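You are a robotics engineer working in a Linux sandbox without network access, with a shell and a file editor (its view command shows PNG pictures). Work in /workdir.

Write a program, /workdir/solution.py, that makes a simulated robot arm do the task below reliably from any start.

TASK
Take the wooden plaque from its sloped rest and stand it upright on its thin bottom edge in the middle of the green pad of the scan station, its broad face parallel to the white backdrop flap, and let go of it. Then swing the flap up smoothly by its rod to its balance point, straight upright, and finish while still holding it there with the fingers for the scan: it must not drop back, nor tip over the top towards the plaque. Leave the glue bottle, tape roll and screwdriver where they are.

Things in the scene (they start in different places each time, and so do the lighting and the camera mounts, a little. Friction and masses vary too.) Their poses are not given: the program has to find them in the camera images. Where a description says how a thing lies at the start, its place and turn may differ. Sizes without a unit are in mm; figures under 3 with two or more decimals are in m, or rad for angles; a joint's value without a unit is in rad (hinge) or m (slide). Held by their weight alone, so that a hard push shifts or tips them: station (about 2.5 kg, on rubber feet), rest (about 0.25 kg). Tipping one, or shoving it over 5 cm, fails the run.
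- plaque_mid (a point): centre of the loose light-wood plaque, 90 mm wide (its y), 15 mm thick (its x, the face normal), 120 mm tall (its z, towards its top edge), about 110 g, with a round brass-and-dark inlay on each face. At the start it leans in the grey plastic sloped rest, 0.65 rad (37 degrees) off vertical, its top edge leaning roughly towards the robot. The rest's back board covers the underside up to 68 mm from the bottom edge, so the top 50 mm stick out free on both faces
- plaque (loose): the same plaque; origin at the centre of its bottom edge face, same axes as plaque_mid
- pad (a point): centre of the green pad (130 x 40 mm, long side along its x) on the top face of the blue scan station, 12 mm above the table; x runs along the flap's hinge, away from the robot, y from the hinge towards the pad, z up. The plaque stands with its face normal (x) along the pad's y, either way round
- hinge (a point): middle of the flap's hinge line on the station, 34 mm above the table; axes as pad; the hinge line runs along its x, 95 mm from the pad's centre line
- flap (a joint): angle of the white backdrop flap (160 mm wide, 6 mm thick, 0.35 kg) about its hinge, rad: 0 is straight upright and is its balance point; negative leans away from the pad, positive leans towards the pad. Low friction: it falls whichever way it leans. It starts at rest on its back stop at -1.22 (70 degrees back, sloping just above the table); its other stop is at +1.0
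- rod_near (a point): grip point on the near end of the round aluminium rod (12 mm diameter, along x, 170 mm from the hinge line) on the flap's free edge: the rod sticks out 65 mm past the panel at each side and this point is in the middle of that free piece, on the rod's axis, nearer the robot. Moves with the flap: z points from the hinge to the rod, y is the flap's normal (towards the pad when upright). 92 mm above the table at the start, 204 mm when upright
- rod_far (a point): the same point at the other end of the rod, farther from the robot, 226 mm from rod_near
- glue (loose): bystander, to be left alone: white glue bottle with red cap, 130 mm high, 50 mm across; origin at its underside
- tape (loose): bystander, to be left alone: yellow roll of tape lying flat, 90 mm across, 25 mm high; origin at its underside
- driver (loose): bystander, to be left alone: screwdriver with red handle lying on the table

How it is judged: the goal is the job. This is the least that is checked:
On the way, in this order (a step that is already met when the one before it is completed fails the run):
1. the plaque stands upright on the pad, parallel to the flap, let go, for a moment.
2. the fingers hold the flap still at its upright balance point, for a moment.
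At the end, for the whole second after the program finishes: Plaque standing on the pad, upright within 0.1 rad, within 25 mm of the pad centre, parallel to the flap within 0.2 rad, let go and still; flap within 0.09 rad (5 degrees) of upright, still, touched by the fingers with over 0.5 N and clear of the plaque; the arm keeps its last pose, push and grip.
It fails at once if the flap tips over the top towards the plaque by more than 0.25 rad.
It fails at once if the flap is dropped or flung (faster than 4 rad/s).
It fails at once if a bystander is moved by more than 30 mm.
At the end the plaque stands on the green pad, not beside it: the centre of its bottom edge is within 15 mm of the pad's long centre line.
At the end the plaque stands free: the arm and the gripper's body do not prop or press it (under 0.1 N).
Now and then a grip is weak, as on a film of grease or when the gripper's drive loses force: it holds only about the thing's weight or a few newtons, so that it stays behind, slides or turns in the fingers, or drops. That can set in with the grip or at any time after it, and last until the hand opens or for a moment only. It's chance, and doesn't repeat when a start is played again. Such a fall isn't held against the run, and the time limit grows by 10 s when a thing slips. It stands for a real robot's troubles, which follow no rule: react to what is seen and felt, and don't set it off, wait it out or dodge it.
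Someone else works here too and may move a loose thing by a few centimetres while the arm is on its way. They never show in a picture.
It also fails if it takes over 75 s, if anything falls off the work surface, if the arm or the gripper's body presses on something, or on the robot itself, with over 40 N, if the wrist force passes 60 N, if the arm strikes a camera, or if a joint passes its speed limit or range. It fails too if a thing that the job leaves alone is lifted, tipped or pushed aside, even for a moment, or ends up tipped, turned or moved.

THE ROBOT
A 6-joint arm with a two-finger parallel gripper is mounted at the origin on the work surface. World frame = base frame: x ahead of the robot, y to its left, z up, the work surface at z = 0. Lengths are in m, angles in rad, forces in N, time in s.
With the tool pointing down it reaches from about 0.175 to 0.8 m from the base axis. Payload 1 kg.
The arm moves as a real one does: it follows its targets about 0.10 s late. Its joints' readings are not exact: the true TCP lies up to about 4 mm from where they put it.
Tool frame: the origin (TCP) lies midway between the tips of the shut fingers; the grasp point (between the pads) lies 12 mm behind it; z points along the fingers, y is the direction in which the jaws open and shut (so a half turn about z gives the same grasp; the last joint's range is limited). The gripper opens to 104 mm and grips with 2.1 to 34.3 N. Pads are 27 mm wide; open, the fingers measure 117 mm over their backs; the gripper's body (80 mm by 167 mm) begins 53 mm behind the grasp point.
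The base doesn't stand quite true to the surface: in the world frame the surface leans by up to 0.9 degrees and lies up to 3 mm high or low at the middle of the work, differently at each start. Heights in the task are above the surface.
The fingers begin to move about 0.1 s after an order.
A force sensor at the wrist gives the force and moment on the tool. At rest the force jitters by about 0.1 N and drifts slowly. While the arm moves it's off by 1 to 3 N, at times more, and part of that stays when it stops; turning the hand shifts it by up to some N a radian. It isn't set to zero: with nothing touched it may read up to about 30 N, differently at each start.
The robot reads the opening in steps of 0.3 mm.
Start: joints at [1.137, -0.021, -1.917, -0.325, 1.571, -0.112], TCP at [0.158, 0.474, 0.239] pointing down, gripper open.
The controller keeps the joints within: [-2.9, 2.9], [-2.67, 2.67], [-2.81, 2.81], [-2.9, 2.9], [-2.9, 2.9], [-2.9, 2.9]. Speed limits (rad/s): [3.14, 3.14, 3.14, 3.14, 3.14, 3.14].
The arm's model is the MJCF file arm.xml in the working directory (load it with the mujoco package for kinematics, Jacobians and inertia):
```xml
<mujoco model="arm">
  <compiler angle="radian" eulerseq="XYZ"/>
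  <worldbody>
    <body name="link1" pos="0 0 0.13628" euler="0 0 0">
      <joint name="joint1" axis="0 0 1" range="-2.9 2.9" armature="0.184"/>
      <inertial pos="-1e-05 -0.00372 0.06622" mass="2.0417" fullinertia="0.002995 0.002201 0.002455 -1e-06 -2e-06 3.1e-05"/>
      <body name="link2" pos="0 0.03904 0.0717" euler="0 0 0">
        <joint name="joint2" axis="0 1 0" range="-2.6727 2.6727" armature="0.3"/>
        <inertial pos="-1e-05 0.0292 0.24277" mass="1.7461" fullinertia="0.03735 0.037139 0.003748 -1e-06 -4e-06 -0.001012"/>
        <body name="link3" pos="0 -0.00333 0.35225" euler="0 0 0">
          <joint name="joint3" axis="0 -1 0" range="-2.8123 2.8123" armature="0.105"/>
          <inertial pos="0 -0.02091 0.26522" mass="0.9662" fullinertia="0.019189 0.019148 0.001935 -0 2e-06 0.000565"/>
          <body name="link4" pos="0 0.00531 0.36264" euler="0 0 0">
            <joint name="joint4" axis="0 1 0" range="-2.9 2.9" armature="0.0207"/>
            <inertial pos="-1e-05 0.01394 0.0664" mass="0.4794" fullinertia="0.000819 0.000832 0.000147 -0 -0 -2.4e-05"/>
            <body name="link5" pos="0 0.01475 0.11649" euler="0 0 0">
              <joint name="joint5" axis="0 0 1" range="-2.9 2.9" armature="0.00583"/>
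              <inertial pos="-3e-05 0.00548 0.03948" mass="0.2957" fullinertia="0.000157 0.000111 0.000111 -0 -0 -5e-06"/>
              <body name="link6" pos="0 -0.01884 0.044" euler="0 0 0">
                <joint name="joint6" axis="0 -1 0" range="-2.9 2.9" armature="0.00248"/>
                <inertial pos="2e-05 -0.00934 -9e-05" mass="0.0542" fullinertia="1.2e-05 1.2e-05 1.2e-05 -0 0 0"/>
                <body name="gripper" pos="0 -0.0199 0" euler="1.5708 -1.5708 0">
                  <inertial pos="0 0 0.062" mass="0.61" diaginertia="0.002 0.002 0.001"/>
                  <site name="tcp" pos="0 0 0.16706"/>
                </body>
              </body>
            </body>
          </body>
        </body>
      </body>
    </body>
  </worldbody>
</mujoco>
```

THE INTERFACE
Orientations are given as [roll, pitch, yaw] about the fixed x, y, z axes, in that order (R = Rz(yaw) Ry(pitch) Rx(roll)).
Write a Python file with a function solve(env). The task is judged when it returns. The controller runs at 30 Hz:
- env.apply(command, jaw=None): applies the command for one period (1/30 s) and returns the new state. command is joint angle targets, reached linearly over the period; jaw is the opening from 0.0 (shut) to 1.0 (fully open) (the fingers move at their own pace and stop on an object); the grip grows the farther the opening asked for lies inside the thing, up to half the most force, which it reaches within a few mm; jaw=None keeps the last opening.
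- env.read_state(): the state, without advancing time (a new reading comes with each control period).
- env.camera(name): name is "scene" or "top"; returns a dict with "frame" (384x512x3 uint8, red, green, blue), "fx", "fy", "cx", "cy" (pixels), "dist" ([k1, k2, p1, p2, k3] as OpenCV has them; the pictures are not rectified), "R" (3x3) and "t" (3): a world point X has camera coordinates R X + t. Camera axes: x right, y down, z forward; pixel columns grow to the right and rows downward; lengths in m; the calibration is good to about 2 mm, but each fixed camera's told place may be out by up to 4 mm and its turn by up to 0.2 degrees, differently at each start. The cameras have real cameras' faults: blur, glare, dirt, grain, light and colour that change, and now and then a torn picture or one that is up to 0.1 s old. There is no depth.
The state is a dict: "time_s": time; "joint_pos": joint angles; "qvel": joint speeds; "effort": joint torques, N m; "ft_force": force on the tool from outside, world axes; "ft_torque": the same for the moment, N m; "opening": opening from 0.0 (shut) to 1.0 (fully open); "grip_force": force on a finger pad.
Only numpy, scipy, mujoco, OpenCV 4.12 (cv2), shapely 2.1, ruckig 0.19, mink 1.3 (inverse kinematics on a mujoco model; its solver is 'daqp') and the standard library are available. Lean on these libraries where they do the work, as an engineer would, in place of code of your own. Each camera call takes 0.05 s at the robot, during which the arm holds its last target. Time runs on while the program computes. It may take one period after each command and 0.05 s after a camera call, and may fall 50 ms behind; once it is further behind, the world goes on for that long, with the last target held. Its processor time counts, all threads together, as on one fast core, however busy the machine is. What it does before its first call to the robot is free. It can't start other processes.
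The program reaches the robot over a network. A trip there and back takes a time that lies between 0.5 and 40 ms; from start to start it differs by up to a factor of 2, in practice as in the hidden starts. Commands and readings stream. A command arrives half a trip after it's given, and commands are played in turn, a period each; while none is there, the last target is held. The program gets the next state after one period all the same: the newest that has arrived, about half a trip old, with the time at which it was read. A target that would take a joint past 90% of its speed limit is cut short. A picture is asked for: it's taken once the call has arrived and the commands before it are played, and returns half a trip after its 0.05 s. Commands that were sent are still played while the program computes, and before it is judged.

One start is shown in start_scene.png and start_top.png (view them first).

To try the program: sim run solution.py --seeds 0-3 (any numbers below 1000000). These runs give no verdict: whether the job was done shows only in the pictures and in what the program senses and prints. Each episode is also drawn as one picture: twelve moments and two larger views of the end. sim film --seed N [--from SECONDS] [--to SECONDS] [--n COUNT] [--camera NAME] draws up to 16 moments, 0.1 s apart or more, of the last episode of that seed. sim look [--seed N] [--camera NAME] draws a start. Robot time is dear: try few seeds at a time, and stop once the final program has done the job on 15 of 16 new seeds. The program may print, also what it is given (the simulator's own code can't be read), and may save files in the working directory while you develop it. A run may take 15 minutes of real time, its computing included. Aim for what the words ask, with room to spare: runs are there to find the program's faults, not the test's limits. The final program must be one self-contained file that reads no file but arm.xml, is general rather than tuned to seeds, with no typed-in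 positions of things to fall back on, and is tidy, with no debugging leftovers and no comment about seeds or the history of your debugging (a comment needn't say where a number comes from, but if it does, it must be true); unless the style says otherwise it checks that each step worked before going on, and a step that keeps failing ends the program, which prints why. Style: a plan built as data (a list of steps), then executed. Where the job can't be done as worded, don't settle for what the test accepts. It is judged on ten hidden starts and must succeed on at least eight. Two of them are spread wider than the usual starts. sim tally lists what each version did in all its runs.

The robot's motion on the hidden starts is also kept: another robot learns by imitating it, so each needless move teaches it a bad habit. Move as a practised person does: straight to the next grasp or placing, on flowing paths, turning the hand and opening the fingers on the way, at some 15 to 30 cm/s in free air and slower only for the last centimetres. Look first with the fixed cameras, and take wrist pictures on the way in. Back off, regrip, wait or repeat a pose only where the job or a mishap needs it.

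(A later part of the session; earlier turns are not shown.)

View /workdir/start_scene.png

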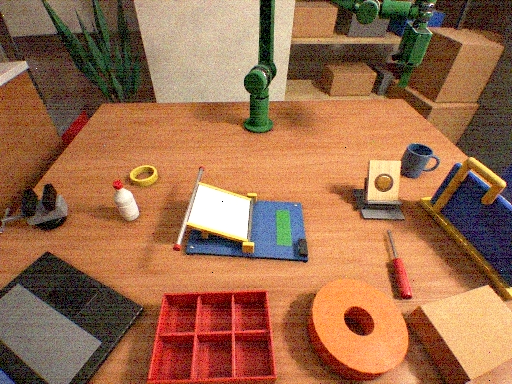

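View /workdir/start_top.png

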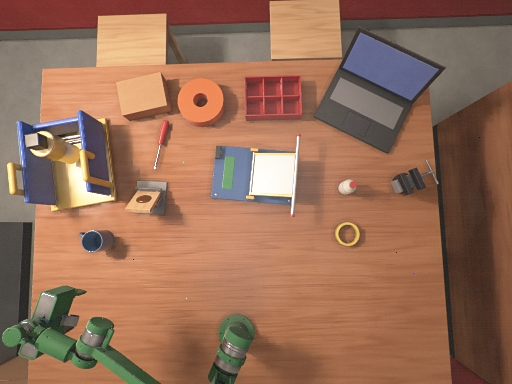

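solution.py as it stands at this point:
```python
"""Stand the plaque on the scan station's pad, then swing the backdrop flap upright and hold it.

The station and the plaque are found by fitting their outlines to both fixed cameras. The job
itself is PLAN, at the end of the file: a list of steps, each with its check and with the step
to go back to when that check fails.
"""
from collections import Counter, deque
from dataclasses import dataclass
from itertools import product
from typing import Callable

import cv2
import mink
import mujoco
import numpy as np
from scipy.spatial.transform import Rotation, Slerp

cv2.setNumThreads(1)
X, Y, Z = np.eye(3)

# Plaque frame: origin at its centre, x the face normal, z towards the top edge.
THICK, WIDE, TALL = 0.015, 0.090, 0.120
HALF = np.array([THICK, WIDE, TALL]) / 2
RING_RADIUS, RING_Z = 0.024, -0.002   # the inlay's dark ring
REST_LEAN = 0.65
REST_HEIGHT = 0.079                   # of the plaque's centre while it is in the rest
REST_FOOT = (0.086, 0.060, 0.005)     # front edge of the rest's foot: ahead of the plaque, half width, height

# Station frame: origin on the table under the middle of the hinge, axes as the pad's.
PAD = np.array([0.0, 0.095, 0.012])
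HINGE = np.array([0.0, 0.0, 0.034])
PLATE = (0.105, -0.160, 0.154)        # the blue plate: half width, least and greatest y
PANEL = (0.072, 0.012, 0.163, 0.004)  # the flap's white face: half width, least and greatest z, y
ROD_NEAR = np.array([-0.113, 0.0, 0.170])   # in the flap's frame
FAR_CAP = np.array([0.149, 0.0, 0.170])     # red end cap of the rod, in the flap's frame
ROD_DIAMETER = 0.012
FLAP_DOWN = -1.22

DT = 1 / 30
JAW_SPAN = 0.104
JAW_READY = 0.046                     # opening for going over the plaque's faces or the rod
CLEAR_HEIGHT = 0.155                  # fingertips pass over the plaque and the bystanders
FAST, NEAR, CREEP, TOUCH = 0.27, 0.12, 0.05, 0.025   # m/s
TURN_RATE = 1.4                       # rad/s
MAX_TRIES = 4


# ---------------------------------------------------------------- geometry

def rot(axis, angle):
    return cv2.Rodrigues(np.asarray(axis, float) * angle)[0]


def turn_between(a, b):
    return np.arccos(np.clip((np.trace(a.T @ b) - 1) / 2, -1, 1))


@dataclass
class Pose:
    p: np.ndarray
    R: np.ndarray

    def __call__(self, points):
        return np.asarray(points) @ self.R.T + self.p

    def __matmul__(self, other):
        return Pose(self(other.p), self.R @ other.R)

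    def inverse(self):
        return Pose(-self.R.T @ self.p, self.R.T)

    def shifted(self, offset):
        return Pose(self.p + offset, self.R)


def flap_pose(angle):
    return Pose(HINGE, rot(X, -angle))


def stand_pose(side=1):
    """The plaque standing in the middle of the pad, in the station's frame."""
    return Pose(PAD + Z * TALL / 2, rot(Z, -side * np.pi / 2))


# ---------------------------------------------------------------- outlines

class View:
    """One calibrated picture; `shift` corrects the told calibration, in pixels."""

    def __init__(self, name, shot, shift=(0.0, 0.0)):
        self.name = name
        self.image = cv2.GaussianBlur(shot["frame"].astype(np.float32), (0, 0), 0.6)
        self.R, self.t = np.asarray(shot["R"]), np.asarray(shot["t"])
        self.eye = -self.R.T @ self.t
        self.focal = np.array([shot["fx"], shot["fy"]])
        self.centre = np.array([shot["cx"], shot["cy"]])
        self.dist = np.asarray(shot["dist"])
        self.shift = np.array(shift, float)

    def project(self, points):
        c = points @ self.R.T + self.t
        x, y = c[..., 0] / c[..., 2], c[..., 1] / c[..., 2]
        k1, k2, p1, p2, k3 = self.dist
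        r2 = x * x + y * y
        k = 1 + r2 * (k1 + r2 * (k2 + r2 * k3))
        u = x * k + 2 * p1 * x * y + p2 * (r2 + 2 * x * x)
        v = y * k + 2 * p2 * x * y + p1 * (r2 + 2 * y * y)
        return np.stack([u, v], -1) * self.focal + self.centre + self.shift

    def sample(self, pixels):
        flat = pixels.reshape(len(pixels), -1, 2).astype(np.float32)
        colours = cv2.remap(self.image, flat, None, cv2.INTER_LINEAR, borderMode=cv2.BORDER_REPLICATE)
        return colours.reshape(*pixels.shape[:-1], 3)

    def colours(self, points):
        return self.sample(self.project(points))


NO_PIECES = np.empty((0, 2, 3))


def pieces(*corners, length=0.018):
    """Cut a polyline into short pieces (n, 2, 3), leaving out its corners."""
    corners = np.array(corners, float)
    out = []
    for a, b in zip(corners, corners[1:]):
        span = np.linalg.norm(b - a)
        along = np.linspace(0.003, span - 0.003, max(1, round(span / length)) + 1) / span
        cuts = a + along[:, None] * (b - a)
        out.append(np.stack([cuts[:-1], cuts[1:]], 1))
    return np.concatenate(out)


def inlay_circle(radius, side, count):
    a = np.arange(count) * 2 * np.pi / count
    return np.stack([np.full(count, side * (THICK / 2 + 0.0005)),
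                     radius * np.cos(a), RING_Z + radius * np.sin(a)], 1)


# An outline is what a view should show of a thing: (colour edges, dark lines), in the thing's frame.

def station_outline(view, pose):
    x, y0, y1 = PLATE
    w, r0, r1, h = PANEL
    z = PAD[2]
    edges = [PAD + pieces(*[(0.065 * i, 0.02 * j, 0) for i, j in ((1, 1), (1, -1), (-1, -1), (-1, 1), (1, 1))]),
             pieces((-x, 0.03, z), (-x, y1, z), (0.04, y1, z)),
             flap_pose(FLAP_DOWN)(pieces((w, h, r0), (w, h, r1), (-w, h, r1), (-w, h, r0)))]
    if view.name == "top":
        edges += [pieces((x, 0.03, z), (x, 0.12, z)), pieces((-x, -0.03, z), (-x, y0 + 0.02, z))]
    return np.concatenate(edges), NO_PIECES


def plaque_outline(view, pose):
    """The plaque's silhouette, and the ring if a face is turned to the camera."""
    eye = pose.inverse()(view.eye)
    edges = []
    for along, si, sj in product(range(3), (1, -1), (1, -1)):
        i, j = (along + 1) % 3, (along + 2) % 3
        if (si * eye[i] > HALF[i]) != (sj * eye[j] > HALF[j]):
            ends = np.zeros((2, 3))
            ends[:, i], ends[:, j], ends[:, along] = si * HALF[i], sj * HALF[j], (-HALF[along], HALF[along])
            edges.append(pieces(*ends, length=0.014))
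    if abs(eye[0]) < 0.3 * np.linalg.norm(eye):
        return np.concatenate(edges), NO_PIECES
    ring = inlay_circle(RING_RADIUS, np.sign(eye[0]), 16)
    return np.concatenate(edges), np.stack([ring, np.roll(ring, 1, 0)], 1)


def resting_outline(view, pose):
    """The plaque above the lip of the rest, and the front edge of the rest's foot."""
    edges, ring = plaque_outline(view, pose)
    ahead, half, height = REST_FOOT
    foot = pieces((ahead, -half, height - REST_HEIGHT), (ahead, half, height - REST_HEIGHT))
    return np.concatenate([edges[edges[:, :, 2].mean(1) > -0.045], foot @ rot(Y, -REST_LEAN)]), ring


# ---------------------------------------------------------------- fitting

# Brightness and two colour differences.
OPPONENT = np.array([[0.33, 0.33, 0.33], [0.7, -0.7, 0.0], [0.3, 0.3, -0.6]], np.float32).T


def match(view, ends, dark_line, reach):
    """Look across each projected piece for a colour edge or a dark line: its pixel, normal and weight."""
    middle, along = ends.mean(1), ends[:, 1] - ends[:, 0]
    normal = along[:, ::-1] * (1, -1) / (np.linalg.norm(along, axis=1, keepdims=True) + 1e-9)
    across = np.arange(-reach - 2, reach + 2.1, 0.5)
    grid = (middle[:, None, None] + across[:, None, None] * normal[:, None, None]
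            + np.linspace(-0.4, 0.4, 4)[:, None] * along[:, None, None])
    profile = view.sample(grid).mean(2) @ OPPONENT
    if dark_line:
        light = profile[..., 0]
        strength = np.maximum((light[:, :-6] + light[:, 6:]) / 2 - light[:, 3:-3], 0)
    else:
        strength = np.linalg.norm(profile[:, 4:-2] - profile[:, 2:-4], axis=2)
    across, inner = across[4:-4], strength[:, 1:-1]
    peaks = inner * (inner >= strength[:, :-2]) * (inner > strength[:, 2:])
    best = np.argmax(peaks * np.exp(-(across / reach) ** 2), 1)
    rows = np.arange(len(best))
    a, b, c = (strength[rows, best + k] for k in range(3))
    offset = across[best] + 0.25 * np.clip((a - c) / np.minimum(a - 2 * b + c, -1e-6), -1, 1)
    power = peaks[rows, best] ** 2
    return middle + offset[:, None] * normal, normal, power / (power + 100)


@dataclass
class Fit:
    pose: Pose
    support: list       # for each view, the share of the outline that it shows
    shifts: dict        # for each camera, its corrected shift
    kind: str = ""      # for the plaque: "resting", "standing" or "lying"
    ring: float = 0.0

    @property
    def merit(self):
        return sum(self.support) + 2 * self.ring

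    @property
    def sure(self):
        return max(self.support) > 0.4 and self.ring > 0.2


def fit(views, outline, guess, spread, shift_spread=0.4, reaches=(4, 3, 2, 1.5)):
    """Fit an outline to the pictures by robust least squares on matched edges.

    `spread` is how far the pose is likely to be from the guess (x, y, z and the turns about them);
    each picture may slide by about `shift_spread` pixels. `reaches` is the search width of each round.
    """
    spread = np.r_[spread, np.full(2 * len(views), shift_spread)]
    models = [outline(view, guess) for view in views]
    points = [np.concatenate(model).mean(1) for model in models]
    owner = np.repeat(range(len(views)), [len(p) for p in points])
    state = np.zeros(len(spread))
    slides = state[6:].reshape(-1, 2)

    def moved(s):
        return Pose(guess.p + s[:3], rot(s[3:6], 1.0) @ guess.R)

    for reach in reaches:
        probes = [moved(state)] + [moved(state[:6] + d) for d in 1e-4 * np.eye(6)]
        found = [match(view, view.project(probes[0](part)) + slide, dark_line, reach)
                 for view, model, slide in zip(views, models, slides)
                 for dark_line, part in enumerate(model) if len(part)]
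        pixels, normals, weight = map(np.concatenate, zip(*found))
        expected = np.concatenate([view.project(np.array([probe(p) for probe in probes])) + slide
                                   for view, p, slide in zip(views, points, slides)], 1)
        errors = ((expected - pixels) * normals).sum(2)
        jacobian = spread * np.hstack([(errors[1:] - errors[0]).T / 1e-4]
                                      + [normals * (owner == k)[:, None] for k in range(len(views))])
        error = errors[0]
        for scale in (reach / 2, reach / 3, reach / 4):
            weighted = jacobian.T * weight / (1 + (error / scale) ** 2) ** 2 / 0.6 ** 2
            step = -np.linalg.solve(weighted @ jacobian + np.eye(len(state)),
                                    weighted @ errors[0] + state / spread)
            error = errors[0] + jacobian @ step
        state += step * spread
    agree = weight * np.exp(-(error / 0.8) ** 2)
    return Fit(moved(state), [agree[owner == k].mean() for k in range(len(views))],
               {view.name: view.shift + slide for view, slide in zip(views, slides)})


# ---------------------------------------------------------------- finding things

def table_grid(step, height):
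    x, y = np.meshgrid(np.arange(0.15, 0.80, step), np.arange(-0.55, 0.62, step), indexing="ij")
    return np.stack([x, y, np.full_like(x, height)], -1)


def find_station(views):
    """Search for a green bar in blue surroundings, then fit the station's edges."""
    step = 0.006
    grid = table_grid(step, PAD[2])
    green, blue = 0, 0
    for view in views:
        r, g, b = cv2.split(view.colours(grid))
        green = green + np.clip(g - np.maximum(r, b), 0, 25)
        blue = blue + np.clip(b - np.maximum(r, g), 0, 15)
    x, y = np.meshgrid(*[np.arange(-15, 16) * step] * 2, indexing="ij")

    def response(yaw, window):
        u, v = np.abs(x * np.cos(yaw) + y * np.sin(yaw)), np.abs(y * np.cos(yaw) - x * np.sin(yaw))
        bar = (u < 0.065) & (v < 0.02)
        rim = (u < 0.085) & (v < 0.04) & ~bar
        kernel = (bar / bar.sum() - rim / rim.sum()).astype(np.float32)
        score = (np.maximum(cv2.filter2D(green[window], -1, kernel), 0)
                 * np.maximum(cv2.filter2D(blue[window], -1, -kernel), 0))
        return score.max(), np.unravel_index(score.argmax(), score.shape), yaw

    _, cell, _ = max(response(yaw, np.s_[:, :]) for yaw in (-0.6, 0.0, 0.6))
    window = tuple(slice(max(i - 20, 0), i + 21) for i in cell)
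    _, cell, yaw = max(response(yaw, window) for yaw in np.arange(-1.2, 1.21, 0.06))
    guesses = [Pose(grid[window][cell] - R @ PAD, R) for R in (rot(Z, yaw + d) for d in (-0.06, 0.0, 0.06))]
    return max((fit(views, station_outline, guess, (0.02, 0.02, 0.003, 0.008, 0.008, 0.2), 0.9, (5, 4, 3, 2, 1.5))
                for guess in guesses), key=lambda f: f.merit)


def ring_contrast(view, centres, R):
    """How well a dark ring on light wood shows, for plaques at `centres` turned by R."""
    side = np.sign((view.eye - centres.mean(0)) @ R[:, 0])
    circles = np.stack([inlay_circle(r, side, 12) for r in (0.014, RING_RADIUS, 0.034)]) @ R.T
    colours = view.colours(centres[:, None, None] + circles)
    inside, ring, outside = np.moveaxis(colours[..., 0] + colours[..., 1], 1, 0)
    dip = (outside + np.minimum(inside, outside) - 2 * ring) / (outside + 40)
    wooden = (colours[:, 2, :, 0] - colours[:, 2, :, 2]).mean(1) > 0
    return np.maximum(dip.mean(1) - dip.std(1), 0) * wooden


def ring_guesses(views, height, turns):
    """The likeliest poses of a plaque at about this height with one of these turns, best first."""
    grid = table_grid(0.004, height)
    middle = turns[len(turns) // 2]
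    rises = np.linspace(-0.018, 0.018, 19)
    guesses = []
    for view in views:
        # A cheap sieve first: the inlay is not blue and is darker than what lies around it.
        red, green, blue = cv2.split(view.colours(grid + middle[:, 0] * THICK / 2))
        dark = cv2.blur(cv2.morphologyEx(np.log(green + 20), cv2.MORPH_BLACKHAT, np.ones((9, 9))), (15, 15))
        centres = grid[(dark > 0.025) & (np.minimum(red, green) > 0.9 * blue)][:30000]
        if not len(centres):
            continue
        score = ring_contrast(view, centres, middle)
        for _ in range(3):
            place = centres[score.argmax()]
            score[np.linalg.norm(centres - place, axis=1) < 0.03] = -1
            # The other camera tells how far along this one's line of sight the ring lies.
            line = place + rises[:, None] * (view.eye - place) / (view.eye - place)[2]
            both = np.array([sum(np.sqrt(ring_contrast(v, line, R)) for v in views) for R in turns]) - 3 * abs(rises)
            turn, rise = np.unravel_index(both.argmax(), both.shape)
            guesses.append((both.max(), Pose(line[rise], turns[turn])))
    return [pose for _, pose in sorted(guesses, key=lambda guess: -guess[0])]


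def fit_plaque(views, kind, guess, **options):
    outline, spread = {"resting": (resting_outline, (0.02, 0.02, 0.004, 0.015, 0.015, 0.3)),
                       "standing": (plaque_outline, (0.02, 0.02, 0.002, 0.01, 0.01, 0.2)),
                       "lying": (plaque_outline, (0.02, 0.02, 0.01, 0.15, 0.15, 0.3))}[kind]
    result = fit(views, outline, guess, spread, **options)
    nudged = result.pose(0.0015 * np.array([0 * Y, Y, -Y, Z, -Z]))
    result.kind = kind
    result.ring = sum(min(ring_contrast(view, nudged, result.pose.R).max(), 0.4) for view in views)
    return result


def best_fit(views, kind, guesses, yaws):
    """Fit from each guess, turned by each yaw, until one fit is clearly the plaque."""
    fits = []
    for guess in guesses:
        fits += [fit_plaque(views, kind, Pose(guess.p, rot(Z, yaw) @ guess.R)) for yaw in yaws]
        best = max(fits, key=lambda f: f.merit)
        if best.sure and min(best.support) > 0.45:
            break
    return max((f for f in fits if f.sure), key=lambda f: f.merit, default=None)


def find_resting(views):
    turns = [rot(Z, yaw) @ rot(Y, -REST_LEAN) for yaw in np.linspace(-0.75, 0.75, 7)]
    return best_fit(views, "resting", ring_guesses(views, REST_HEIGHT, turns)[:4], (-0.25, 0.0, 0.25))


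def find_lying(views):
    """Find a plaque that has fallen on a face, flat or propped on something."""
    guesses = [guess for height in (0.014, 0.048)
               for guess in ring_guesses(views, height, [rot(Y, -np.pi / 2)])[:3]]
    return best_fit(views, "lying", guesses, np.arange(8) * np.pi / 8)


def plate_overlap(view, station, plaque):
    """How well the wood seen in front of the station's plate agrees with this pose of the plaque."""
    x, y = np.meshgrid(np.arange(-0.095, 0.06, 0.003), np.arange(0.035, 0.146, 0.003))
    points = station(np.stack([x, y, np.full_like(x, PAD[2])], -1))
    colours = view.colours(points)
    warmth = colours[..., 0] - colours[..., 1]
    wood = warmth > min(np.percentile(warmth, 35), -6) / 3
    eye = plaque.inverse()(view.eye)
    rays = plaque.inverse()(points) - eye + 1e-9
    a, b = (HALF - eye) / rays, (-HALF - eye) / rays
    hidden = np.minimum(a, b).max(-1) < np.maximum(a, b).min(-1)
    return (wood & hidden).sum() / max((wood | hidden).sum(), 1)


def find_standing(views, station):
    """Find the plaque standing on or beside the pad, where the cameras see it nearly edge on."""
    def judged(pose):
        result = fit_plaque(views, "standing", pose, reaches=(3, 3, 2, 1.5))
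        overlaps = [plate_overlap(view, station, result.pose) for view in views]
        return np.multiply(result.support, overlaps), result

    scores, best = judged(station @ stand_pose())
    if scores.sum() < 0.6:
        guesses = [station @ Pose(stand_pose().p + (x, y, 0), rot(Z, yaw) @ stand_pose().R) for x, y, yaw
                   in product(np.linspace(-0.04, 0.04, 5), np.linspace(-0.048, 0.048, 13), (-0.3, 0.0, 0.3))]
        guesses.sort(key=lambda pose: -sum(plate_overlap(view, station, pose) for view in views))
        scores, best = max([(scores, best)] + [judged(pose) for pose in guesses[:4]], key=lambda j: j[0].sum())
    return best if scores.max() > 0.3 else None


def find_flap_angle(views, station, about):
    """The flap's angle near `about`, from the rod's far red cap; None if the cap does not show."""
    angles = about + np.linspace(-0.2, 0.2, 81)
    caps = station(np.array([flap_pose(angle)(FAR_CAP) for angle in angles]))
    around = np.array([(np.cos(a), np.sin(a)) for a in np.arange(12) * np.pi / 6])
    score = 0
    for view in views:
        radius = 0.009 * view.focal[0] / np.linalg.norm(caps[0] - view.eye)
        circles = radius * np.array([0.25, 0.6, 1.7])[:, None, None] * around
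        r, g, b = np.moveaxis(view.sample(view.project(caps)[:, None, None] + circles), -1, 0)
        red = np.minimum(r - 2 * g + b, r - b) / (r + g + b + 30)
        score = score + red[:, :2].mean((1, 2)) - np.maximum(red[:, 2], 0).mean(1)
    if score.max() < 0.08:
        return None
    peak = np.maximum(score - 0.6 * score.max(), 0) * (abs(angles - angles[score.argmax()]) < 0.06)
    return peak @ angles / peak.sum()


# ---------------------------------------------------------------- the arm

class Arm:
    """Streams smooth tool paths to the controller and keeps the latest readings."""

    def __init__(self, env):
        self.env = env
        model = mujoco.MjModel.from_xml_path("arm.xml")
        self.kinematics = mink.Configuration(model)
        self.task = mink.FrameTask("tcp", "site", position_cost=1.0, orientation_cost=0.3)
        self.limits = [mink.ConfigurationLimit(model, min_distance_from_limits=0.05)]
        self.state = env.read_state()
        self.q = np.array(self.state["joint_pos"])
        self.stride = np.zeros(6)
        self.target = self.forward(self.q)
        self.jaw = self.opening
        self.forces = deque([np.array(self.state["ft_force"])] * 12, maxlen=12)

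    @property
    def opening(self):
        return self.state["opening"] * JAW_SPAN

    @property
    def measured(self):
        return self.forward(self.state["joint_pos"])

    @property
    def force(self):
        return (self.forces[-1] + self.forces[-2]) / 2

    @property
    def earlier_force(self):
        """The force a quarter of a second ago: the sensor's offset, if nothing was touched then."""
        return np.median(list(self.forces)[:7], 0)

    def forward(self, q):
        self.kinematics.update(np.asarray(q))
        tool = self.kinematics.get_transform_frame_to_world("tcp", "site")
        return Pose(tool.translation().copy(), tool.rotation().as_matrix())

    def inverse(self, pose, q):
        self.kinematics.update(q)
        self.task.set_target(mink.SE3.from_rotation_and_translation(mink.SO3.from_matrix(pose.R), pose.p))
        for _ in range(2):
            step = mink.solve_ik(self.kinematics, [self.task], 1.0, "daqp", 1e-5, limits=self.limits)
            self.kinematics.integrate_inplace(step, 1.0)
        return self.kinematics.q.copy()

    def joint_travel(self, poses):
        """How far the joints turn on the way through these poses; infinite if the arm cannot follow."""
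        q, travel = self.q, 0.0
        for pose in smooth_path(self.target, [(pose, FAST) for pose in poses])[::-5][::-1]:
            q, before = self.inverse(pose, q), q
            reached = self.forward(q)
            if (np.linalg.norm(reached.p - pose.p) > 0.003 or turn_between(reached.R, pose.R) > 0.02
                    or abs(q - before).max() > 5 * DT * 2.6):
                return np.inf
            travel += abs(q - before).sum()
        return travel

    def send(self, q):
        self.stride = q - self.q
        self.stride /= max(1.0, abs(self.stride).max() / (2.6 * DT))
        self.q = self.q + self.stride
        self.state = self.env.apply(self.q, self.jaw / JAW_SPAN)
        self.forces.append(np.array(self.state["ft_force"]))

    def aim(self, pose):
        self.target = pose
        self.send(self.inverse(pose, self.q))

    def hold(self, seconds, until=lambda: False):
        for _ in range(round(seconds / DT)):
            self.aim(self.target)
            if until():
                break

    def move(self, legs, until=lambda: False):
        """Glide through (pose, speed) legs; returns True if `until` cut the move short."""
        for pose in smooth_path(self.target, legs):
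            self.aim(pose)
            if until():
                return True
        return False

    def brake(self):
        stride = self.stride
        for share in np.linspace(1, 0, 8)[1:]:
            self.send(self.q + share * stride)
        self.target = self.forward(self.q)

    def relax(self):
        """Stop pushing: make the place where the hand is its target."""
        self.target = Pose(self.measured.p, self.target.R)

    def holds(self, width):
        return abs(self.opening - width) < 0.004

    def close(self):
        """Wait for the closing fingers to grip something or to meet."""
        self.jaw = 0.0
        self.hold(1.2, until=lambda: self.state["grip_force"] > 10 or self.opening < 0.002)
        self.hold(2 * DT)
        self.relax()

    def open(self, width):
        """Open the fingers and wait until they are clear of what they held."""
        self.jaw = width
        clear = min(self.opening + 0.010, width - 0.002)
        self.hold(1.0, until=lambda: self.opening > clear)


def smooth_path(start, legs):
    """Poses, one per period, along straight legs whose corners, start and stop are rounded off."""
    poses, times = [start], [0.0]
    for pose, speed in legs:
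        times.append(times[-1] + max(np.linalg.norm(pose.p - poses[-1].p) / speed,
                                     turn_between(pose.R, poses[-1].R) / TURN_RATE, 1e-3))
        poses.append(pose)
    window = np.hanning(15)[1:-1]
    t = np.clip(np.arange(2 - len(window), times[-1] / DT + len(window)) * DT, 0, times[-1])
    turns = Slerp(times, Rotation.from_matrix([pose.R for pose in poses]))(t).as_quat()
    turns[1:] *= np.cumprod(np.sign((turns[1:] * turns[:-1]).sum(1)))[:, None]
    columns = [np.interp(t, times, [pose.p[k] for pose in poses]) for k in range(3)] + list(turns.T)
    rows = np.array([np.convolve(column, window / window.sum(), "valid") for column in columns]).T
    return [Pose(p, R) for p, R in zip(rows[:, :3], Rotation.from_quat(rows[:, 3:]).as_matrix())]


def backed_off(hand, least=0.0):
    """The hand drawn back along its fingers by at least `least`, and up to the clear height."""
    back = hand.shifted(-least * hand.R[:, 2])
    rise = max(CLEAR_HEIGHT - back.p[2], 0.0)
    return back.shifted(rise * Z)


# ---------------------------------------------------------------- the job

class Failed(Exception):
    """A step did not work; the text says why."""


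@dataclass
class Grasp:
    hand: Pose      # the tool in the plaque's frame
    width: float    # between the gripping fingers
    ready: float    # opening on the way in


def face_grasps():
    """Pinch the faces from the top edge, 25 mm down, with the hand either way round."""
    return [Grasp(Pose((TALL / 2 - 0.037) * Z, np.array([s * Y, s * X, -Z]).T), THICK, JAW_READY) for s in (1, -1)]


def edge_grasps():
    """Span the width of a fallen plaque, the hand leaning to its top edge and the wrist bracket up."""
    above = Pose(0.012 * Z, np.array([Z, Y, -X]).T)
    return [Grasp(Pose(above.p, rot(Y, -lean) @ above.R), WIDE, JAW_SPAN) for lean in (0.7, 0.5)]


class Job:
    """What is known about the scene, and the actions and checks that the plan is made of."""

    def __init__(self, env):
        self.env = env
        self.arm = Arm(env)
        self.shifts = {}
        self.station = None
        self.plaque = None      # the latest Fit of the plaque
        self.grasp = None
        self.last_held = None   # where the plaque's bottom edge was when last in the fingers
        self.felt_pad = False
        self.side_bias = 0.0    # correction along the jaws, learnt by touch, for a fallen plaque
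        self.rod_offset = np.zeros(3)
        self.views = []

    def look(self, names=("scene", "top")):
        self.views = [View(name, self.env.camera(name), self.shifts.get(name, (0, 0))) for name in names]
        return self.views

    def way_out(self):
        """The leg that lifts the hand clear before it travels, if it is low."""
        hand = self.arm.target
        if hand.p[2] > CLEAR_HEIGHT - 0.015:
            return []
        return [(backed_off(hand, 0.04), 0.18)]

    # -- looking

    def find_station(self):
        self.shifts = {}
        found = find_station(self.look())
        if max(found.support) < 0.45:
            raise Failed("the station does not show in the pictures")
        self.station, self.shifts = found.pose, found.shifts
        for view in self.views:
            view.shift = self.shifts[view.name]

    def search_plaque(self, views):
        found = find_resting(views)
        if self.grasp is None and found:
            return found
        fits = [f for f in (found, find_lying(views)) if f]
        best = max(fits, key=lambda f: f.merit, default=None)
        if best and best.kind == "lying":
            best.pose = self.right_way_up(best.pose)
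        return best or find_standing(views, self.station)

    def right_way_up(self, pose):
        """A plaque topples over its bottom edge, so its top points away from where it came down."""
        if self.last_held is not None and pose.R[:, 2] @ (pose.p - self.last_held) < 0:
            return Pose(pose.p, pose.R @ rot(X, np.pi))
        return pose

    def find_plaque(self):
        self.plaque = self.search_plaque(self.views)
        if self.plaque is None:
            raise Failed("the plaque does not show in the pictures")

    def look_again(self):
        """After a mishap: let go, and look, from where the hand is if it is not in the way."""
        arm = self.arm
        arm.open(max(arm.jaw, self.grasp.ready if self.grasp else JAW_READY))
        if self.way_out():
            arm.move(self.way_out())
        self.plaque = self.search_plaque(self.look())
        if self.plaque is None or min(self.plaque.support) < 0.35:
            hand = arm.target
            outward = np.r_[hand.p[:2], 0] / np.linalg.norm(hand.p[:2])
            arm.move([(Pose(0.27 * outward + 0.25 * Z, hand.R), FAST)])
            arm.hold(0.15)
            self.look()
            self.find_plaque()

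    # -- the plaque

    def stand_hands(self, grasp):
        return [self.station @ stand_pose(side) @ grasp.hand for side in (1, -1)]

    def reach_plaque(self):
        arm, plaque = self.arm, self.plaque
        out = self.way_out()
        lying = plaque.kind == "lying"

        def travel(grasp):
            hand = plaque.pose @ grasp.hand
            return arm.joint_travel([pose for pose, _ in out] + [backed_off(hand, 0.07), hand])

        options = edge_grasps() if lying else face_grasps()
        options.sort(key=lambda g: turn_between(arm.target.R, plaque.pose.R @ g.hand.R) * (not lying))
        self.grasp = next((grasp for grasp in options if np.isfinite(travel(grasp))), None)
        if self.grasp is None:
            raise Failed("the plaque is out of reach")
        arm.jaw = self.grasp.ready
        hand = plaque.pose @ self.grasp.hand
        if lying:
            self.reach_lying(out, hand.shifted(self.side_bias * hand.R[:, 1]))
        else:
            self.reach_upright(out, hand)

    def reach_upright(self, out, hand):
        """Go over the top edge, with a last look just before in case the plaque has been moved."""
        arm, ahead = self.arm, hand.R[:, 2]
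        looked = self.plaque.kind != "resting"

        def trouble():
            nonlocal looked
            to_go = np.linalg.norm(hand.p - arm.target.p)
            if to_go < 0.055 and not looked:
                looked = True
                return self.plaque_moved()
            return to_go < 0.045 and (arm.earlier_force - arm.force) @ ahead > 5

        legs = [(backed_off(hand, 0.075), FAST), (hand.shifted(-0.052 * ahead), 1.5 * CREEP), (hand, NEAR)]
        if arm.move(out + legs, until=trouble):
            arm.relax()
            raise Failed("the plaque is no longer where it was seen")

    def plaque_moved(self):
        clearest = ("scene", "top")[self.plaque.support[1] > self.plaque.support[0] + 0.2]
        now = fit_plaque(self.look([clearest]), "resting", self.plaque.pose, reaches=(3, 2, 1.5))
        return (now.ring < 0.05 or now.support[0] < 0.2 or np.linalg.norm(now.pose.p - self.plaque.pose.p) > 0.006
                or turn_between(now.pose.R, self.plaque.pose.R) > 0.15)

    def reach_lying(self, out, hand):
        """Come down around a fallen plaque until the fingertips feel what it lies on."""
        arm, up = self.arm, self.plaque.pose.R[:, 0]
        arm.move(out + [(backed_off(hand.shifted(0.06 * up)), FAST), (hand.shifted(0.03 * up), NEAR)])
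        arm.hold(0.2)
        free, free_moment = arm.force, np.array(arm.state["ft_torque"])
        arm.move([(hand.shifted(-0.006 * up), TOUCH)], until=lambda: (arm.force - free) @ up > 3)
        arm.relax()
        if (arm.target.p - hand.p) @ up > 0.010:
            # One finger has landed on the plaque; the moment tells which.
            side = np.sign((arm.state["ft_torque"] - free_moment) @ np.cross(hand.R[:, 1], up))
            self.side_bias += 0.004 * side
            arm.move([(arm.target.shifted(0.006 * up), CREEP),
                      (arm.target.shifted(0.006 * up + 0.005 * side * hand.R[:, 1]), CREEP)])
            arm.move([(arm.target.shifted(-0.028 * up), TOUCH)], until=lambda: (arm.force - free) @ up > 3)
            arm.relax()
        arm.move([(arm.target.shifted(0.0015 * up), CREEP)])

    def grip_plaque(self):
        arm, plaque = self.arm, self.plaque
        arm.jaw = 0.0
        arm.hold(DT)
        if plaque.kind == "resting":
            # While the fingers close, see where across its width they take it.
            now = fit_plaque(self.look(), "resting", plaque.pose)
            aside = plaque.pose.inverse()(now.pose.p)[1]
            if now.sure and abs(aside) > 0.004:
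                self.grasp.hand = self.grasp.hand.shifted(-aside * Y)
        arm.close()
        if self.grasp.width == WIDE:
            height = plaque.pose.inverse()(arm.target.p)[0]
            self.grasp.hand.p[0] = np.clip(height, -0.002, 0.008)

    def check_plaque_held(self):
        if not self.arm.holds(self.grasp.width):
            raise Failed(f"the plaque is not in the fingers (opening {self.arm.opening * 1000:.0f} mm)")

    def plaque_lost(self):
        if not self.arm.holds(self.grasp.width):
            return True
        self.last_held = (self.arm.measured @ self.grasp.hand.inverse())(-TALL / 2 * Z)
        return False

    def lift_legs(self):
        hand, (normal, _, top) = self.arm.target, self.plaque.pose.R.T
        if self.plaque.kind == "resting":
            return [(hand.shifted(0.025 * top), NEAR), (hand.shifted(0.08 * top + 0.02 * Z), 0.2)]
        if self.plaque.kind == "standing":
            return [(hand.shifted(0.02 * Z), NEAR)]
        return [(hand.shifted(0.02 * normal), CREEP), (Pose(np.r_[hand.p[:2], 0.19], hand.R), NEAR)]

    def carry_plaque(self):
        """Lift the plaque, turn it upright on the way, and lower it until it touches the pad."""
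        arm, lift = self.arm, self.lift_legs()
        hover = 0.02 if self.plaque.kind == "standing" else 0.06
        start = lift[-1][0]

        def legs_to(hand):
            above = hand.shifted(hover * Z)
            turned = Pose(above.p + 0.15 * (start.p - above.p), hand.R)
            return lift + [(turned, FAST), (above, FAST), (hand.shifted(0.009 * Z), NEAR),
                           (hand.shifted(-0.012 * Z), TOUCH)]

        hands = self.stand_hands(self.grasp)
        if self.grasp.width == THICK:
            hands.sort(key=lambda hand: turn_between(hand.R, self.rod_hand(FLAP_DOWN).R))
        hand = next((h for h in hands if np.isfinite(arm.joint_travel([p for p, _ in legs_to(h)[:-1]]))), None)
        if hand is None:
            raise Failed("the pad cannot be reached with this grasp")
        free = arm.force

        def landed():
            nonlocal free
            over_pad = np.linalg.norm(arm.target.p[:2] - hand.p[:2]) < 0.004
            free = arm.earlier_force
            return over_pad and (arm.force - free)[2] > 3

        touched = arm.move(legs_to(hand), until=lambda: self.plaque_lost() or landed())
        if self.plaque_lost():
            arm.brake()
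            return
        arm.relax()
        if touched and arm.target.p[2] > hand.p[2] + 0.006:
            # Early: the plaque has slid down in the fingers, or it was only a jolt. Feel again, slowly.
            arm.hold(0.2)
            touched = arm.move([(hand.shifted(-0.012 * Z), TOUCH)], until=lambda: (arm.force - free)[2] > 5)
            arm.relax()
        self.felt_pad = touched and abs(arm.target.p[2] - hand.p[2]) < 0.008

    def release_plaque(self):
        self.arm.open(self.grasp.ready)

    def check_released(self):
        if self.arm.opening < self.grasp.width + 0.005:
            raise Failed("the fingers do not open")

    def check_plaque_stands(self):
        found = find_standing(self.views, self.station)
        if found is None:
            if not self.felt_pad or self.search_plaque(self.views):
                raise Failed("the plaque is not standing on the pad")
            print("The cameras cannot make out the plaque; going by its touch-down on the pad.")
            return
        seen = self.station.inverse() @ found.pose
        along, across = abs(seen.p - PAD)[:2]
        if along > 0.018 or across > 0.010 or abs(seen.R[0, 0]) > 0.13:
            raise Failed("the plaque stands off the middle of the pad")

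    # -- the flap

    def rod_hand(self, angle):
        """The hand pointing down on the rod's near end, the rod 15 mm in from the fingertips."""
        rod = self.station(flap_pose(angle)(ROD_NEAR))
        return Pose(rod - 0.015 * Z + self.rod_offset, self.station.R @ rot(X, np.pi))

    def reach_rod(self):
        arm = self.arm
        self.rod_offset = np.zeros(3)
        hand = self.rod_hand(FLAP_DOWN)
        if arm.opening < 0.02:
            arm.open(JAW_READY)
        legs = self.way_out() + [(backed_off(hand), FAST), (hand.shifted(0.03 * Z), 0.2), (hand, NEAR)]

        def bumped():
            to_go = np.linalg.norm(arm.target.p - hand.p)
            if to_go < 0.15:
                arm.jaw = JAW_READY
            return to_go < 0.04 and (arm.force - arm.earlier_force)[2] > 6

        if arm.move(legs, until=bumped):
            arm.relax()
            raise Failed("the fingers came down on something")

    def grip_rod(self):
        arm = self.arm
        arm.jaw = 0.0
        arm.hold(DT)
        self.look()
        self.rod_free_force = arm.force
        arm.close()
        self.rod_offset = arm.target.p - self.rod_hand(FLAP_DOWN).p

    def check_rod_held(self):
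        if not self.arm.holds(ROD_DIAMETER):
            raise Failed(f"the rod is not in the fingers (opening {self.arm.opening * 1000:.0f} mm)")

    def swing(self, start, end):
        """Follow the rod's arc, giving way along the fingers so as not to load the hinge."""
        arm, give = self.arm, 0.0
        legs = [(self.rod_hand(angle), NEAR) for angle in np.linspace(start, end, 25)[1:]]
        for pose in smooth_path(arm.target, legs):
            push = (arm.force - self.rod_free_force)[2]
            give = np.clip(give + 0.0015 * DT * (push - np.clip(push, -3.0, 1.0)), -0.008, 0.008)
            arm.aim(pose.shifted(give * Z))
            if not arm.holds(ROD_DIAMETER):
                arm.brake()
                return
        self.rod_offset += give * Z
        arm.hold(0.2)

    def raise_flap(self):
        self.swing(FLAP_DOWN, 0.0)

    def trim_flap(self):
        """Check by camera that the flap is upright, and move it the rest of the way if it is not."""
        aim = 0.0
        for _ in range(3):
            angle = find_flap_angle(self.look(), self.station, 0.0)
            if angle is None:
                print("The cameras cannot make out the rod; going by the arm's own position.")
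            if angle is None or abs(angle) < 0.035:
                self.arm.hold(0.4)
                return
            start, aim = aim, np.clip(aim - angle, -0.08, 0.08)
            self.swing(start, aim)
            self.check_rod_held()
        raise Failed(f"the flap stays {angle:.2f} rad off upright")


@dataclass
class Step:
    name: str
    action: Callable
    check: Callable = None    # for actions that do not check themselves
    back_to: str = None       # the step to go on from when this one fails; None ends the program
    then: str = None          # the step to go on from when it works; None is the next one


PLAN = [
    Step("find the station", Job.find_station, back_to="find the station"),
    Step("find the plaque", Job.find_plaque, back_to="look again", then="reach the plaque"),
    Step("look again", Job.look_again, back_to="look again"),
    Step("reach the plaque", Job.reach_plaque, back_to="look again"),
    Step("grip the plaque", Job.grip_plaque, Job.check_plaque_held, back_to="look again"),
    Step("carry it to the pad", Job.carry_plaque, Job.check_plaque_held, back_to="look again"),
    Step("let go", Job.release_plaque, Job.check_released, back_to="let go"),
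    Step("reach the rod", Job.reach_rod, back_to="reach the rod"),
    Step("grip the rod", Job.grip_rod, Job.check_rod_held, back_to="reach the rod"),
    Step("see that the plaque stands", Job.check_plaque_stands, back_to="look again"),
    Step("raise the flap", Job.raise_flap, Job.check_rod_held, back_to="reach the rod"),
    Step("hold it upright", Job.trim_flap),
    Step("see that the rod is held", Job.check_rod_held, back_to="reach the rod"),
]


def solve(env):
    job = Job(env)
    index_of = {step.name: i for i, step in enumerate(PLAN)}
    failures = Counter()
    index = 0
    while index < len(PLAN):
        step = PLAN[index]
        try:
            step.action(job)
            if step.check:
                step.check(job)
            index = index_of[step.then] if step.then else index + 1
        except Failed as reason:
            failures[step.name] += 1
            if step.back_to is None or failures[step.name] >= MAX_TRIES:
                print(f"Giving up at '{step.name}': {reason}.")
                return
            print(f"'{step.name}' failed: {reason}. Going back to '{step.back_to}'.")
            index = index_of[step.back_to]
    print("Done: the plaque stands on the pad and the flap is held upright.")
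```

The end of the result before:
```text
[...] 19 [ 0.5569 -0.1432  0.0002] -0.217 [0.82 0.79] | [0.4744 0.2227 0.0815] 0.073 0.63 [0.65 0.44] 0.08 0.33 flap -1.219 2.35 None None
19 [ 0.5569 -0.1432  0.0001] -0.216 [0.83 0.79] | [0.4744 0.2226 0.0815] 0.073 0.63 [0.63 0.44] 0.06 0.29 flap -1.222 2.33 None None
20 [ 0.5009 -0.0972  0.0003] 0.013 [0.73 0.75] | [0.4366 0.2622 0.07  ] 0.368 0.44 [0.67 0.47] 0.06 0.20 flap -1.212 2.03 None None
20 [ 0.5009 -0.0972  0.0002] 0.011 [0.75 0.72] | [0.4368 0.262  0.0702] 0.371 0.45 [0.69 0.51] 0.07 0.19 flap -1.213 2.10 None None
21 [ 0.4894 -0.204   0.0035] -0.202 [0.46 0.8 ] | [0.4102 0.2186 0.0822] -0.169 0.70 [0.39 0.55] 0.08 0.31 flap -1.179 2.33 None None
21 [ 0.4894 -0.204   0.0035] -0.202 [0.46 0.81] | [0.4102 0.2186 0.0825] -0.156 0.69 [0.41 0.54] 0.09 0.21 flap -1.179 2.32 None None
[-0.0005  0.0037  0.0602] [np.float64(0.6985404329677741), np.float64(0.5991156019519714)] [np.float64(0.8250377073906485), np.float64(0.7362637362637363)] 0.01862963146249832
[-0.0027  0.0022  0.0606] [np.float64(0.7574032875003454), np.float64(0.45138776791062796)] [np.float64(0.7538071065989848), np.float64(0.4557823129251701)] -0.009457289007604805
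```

```bash
cd /workdir; python - <<'E'
s=open('solution.py').read()
a=s.index('    def trim_flap');b=s.index('@dataclass\nclass Step')
s=s[:a]+'''    def trim_flap(self):
        """Measure the flap's angle by camera, and move it the rest of the way if it is not upright."""
        self.flap_seen = find_flap_angle(self.look(), self.station, 0.0)
        if self.flap_seen is not None and abs(self.flap_seen) > 0.035:
            self.swing(np.clip(self.flap_aim - 0.8 * self.flap_seen, -0.07, 0.07))
            self.flap_seen = find_flap_angle(self.look(), self.station, 0.0)
        self.arm.hold(0.4)

    def check_flap_upright(self):
        if self.flap_seen is None:
            print("The cameras cannot make out the rod; going by the arm's own position.")
        elif abs(self.flap_seen) > 0.05:
            raise Failed(f"the flap is {self.flap_seen:.2f} rad off upright")


'''+s[b:]
s=s.replace('''    Step("hold it upright", Job.trim_flap),
    Step("see that the rod is held", Job.check_rod_held, back_to="reach the rod"),
''','''    Step("hold it upright", Job.trim_flap, Job.check_rod_held, back_to="reach the rod"),
    Step("see that it is upright", Job.check_flap_upright, back_to="hold it upright"),
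''')
s=s.replace("def swing(self, start, end):","def swing(self, end):").replace("np.linspace(start, end, 25)[1:]]\n","np.linspace(self.flap_aim, end, 25)[1:]]\n        self.flap_aim = end\n").replace("        self.swing(FLAP_DOWN, 0.0)","        self.flap_aim = FLAP_DOWN\n        self.swing(0.0)")
s=s.replace("        self.rod_offset = np.zeros(3)\n        self.views = []","""        self.rod_offset = np.zeros(3)   # where the fingers found the rod, from where it was seen
        self.rod_free_force = None      # the force sensor's reading before the rod was gripped
        self.flap_aim = FLAP_DOWN
        self.flap_seen = None
        self.views = []""")
open('solution.py','w').write(s)
E
cat > dev/h.py <<'E'
import sys,pickle,os,json,traceback
sys.path.insert(0,'/workdir')
import numpy as np, solution as S
np.set_printoptions(precision=3,suppress=True)
CFG=json.load(open('/workdir/dev/cfg.json'))
class W:
    def __init__(s,e): s.e=e;s.log=[];s.shots=[];s.tag='';s.job=None;s.n=0;s.drop=0;s.done=False
    def read_state(s): return s.e.read_state()
    def camera(s,n):
        c=s.e.camera(n);s.shots.append((s.tag,n,c,s.e.read_state()['time_s']));return c
    def apply(s,q,jaw=None):
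        s.n+=1
        if not s.done and s.tag==CFG.get('step') and s.n>=CFG['at']*30: s.done=True;s.drop=CFG.get('len',8)
        if s.drop>0: s.drop-=1;jaw=CFG.get('jaw',.22)
        st=s.e.apply(q,jaw);s.log.append(dict(st,tag=s.tag,q=np.array(q),jaw=jaw,cmd=s.job.arm.target.p.copy()));return st
def solve(env):
    w=W(env);plan=[(s,s.action) for s in S.PLAN];T=[]
    for st,act in plan:
        def f(job,act=act,name=st.name):
            w.tag=name;w.job=job;w.n=0;T.append('%.1f'%env.read_state()['time_s']);act(job)
            if name in('find the plaque','look again'): print(name,job.plaque.kind,job.plaque.pose.p,job.plaque.pose.R[:,2],np.round(job.plaque.support,2),'%.2f'%job.plaque.ring)
        st.action=f
    try: S.solve(w)
    except Exception: traceback.print_exc(file=sys.stdout)
    for st,act in plan: st.action=act
    j=w.job
    print(' '.join(T))
    try:
        f=S.find_standing(j.views,j.station)
        print('stand',f and ((j.station.inverse()@f.pose).p-S.PAD,(j.station.inverse()@f.pose).R[0,0].round(3)),'felt',j.felt_pad,'flap',j.flap_seen,'aim',j.flap_aim,'off',j.rod_offset,'F',j.arm.force-j.rod_free_force)
    except Exception as e: print(e)
    weak=[(round(l['time_s'],1),round(l['grip_force'],1)) for l in w.log if l['tag'] in('carry it to the pad','raise the flap','hold it upright') and l['grip_force']<12]
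    if weak: print('WEAK',weak[::6])
    for l in w.log: l['at']=j.arm.forward(l['joint_pos']).p
    name='data/r%d.pkl'%os.getpid();pickle.dump((w.log,w.shots),open(name,'wb'));print(name)
E
echo '{}' > dev/cfg.json; sim run dev/h.py --seeds 11,17,20,21 || sim run dev/h.py --seeds 17-21
```

```text
seed 11: ran (3.54 s, 0.38 s of it while the program computed)
  peaks (forces smoothed over 0.04 s; joint_speed as a share of its limit): {'wrist_N': 1.12, 'joint_speed': 0.49}
  printed:
    find the plaque resting [0.436 0.212 0.075] [-0.588  0.124  0.799] [0.67 0.6 ] 0.60
    Traceback (most recent call last):
      File "/workdir/dev/h.py", line 23, in solve
        try: S.solve(w)
             ~~~~~~~^^^
      File "/workdir/solution.py", line 916, in solve
        step.action(job)
        ~~~~~~~~~~~^^^^^
      File "/workdir/dev/h.py", line 20, in f
        w.tag=name;w.job=job;w.n=0;T.append('%.1f'%env.read_state()['time_s']);act(job)
                                                                               ~~~^^^^^
      File "/workdir/solution.py", line 676, in reach_plaque
        self.reach_upright(out, hand)
        ~~~~~~~~~~~~~~~~~~^^^^^^^^^^^
      File "/workdir/solution.py", line 692, in reach_upright
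        if arm.move(out + legs, until=trouble):
           ~~~~~~~~^^^^^^^^^^^^^^^^^^^^^^^^^^^
      File "/workdir/solution.py", line 497, in move
        if until():
           ~~~~~^^
      File "/workdir/solution.py", line 688, in trouble
        return self.plaque_moved()
               ~~~~~~~~~~~~~~~~~^^
      File "/workdir/solution.py", line 697, in plaque_moved
        clearest = ("scene", "top")[self.plaque.support[1] > self.plaque.support[0] + 0.2]
                   ~~~~~~~~~~~~~~~~^^^^^^^^^^^^^^^^^^^^^^^^^^^^^^^^^^^^^^^^^^^^^^^^^^^^^^^
    TypeError: tuple indices must be integers or slices, not numpy.bool
    0.0 0.1 0.3
    unsupported operand type(s) for -: 'float' and 'NoneType'
    data/r8406.pkl
seed 17: ran (3.43 s, 0.36 s of it while the program computed)
  peaks (forces smoothed over 0.04 s; joint_speed as a share of its limit): {'wrist_N': 1.12, 'joint_speed': 0.47}
  printed:
    find the plaque resting [0.479 0.313 0.084] [-0.601 -0.055  0.797] [0.54 0.57] 0.63
    Traceback (most recent call last):
      File "/workdir/dev/h.py", line 23, in solve
        try: S.solve(w)
             ~~~~~~~^^^
      File "/workdir/solution.py", line 916, in solve
        step.action(job)
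        ~~~~~~~~~~~^^^^^
      File "/workdir/dev/h.py", line 20, in f
        w.tag=name;w.job=job;w.n=0;T.append('%.1f'%env.read_state()['time_s']);act(job)
                                                                               ~~~^^^^^
      File "/workdir/solution.py", line 676, in reach_plaque
        self.reach_upright(out, hand)
        ~~~~~~~~~~~~~~~~~~^^^^^^^^^^^
      File "/workdir/solution.py", line 692, in reach_upright
        if arm.move(out + legs, until=trouble):
           ~~~~~~~~^^^^^^^^^^^^^^^^^^^^^^^^^^^
      File "/workdir/solution.py", line 497, in move
        if until():
           ~~~~~^^
      File "/workdir/solution.py", line 688, in trouble
        return self.plaque_moved()
               ~~~~~~~~~~~~~~~~~^^
      File "/workdir/solution.py", line 697, in plaque_moved
        clearest = ("scene", "top")[self.plaque.support[1] > self.plaque.support[0] + 0.2]
                   ~~~~~~~~~~~~~~~~^^^^^^^^^^^^^^^^^^^^^^^^^^^^^^^^^^^^^^^^^^^^^^^^^^^^^^^
    TypeError: tuple indices must be integers or slices, not numpy.bool
    0.0 0.1 0.3
    unsupported operand type(s) for -: 'float' and 'NoneType'
    data/r8405.pkl
seed 20: ran (3.54 s, 0.38 s of it while the program computed)
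  peaks (forces smoothed over 0.04 s; joint_speed as a share of its limit): {'wrist_N': 1.1, 'joint_speed': 0.53}
  printed:
    find the plaque resting [0.437 0.262 0.07 ] [-0.564 -0.219  0.796] [0.67 0.47] 0.44
    Traceback (most recent call last):
      File "/workdir/dev/h.py", line 23, in solve
        try: S.solve(w)
             ~~~~~~~^^^
      File "/workdir/solution.py", line 916, in solve
        step.action(job)
        ~~~~~~~~~~~^^^^^
      File "/workdir/dev/h.py", line 20, in f
        w.tag=name;w.job=job;w.n=0;T.append('%.1f'%env.read_state()['time_s']);act(job)
                                                                               ~~~^^^^^
      File "/workdir/solution.py", line 676, in reach_plaque
        self.reach_upright(out, hand)
        ~~~~~~~~~~~~~~~~~~^^^^^^^^^^^
      File "/workdir/solution.py", line 692, in reach_upright
        if arm.move(out + legs, until=trouble):
           ~~~~~~~~^^^^^^^^^^^^^^^^^^^^^^^^^^^
      File "/workdir/solution.py", line 497, in move
        if until():
           ~~~~~^^
      File "/workdir/solution.py", line 688, in trouble
        return self.plaque_moved()
               ~~~~~~~~~~~~~~~~~^^
      File "/workdir/solution.py", line 697, in plaque_moved
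        clearest = ("scene", "top")[self.plaque.support[1] > self.plaque.support[0] + 0.2]
                   ~~~~~~~~~~~~~~~~^^^^^^^^^^^^^^^^^^^^^^^^^^^^^^^^^^^^^^^^^^^^^^^^^^^^^^^
    TypeError: tuple indices must be integers or slices, not numpy.bool
    0.0 0.1 0.3
    unsupported operand type(s) for -: 'float' and 'NoneType'
    data/r8408.pkl
seed 21: ran (3.48 s, 0.42 s of it while the program computed)
  peaks (forces smoothed over 0.04 s; joint_speed as a share of its limit): {'wrist_N': 0.98, 'joint_speed': 0.51}
  printed:
    find the plaque resting [0.41  0.219 0.082] [-0.591  0.101  0.8  ] [0.39 0.55] 0.70
    Traceback (most recent call last):
      File "/workdir/dev/h.py", line 23, in solve
        try: S.solve(w)
             ~~~~~~~^^^
      File "/workdir/solution.py", line 916, in solve
        step.action(job)
        ~~~~~~~~~~~^^^^^
      File "/workdir/dev/h.py", line 20, in f
        w.tag=name;w.job=job;w.n=0;T.append('%.1f'%env.read_state()['time_s']);act(job)
                                                                               ~~~^^^^^
      File "/workdir/solution.py", line 676, in reach_plaque
        self.reach_upright(out, hand)
        ~~~~~~~~~~~~~~~~~~^^^^^^^^^^^
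      File "/workdir/solution.py", line 692, in reach_upright
        if arm.move(out + legs, until=trouble):
           ~~~~~~~~^^^^^^^^^^^^^^^^^^^^^^^^^^^
      File "/workdir/solution.py", line 497, in move
        if until():
           ~~~~~^^
      File "/workdir/solution.py", line 688, in trouble
        return self.plaque_moved()
               ~~~~~~~~~~~~~~~~~^^
      File "/workdir/solution.py", line 697, in plaque_moved
        clearest = ("scene", "top")[self.plaque.support[1] > self.plaque.support[0] + 0.2]
                   ~~~~~~~~~~~~~~~~^^^^^^^^^^^^^^^^^^^^^^^^^^^^^^^^^^^^^^^^^^^^^^^^^^^^^^^
    TypeError: tuple indices must be integers or slices, not numpy.bool
    0.0 0.2 0.4
    unsupported operand type(s) for -: 'float' and 'NoneType'
    data/r8409.pkl
seed 11 drawn, picture: /workdir/pics/film_22_11.png
seed 17 drawn, picture: /workdir/pics/film_22_17.png
seed 20 drawn, picture: /workdir/pics/film_22_20.png
seed 21 drawn, picture: /workdir/pics/film_22_21.png
4 run
```

```bash
cd /workdir; python - <<'E'
s=open('solution.py').read()
s=s.replace('''        clearest = ("scene", "top")[self.plaque.support[1] > self.plaque.support[0] + 0.2]
''','''        scene, top = self.plaque.support
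        clearest = "top" if top > scene + 0.2 else "scene"
''')
open('solution.py','w').write(s)
E
rm data/r*; sim run dev/h.py --seeds 20,21
```

```text
seed 20: ran (10.42 s, 0.43 s of it while the program computed)
  peaks (forces smoothed over 0.04 s; joint_speed as a share of its limit): {'wrist_N': 41.57, 'joint_speed': 0.53}; upsets: ['station was moved 26 mm at 4.9 s']
  printed:
    find the plaque resting [0.437 0.262 0.07 ] [-0.564 -0.219  0.796] [0.67 0.47] 0.44
    'reach the rod' failed: the fingers came down on something. Going back to 'reach the rod'.
    'reach the rod' failed: the fingers came down on something. Going back to 'reach the rod'.
    'reach the rod' failed: the fingers came down on something. Going back to 'reach the rod'.
    Giving up at 'reach the rod': the fingers came down on something.
    0.0 0.1 0.3 2.8 3.2 6.5 6.7 8.8 8.8 8.9
    unsupported operand type(s) for -: 'float' and 'NoneType'
    WEAK [(3.3, 11.9)]
    data/r11147.pkl
seed 21: ran (13.17 s, 0.25 s of it while the program computed)
  peaks (forces smoothed over 0.04 s; joint_speed as a share of its limit): {'wrist_N': 7.71, 'joint_speed': 0.51}
  printed:
    find the plaque resting [0.41  0.219 0.082] [-0.591  0.101  0.8  ] [0.39 0.55] 0.70
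    Done: the plaque stands on the pad and the flap is held upright.
    0.0 0.1 0.3 2.8 3.1 6.3 6.5 8.7 9.0 9.0 11.4 11.9
    stand (array([0.003, 0.005, 0.06 ]), np.float64(-0.001)) felt True flap 0.006387142830092625 aim 0.0 off [-0.001 -0.003  0.004] F [ 7.431 -2.167  0.986]
    data/r11146.pkl
seed 20 drawn, picture: /workdir/pics/film_24_20.png
seed 21 drawn, picture: /workdir/pics/film_24_21.png
2 run
```

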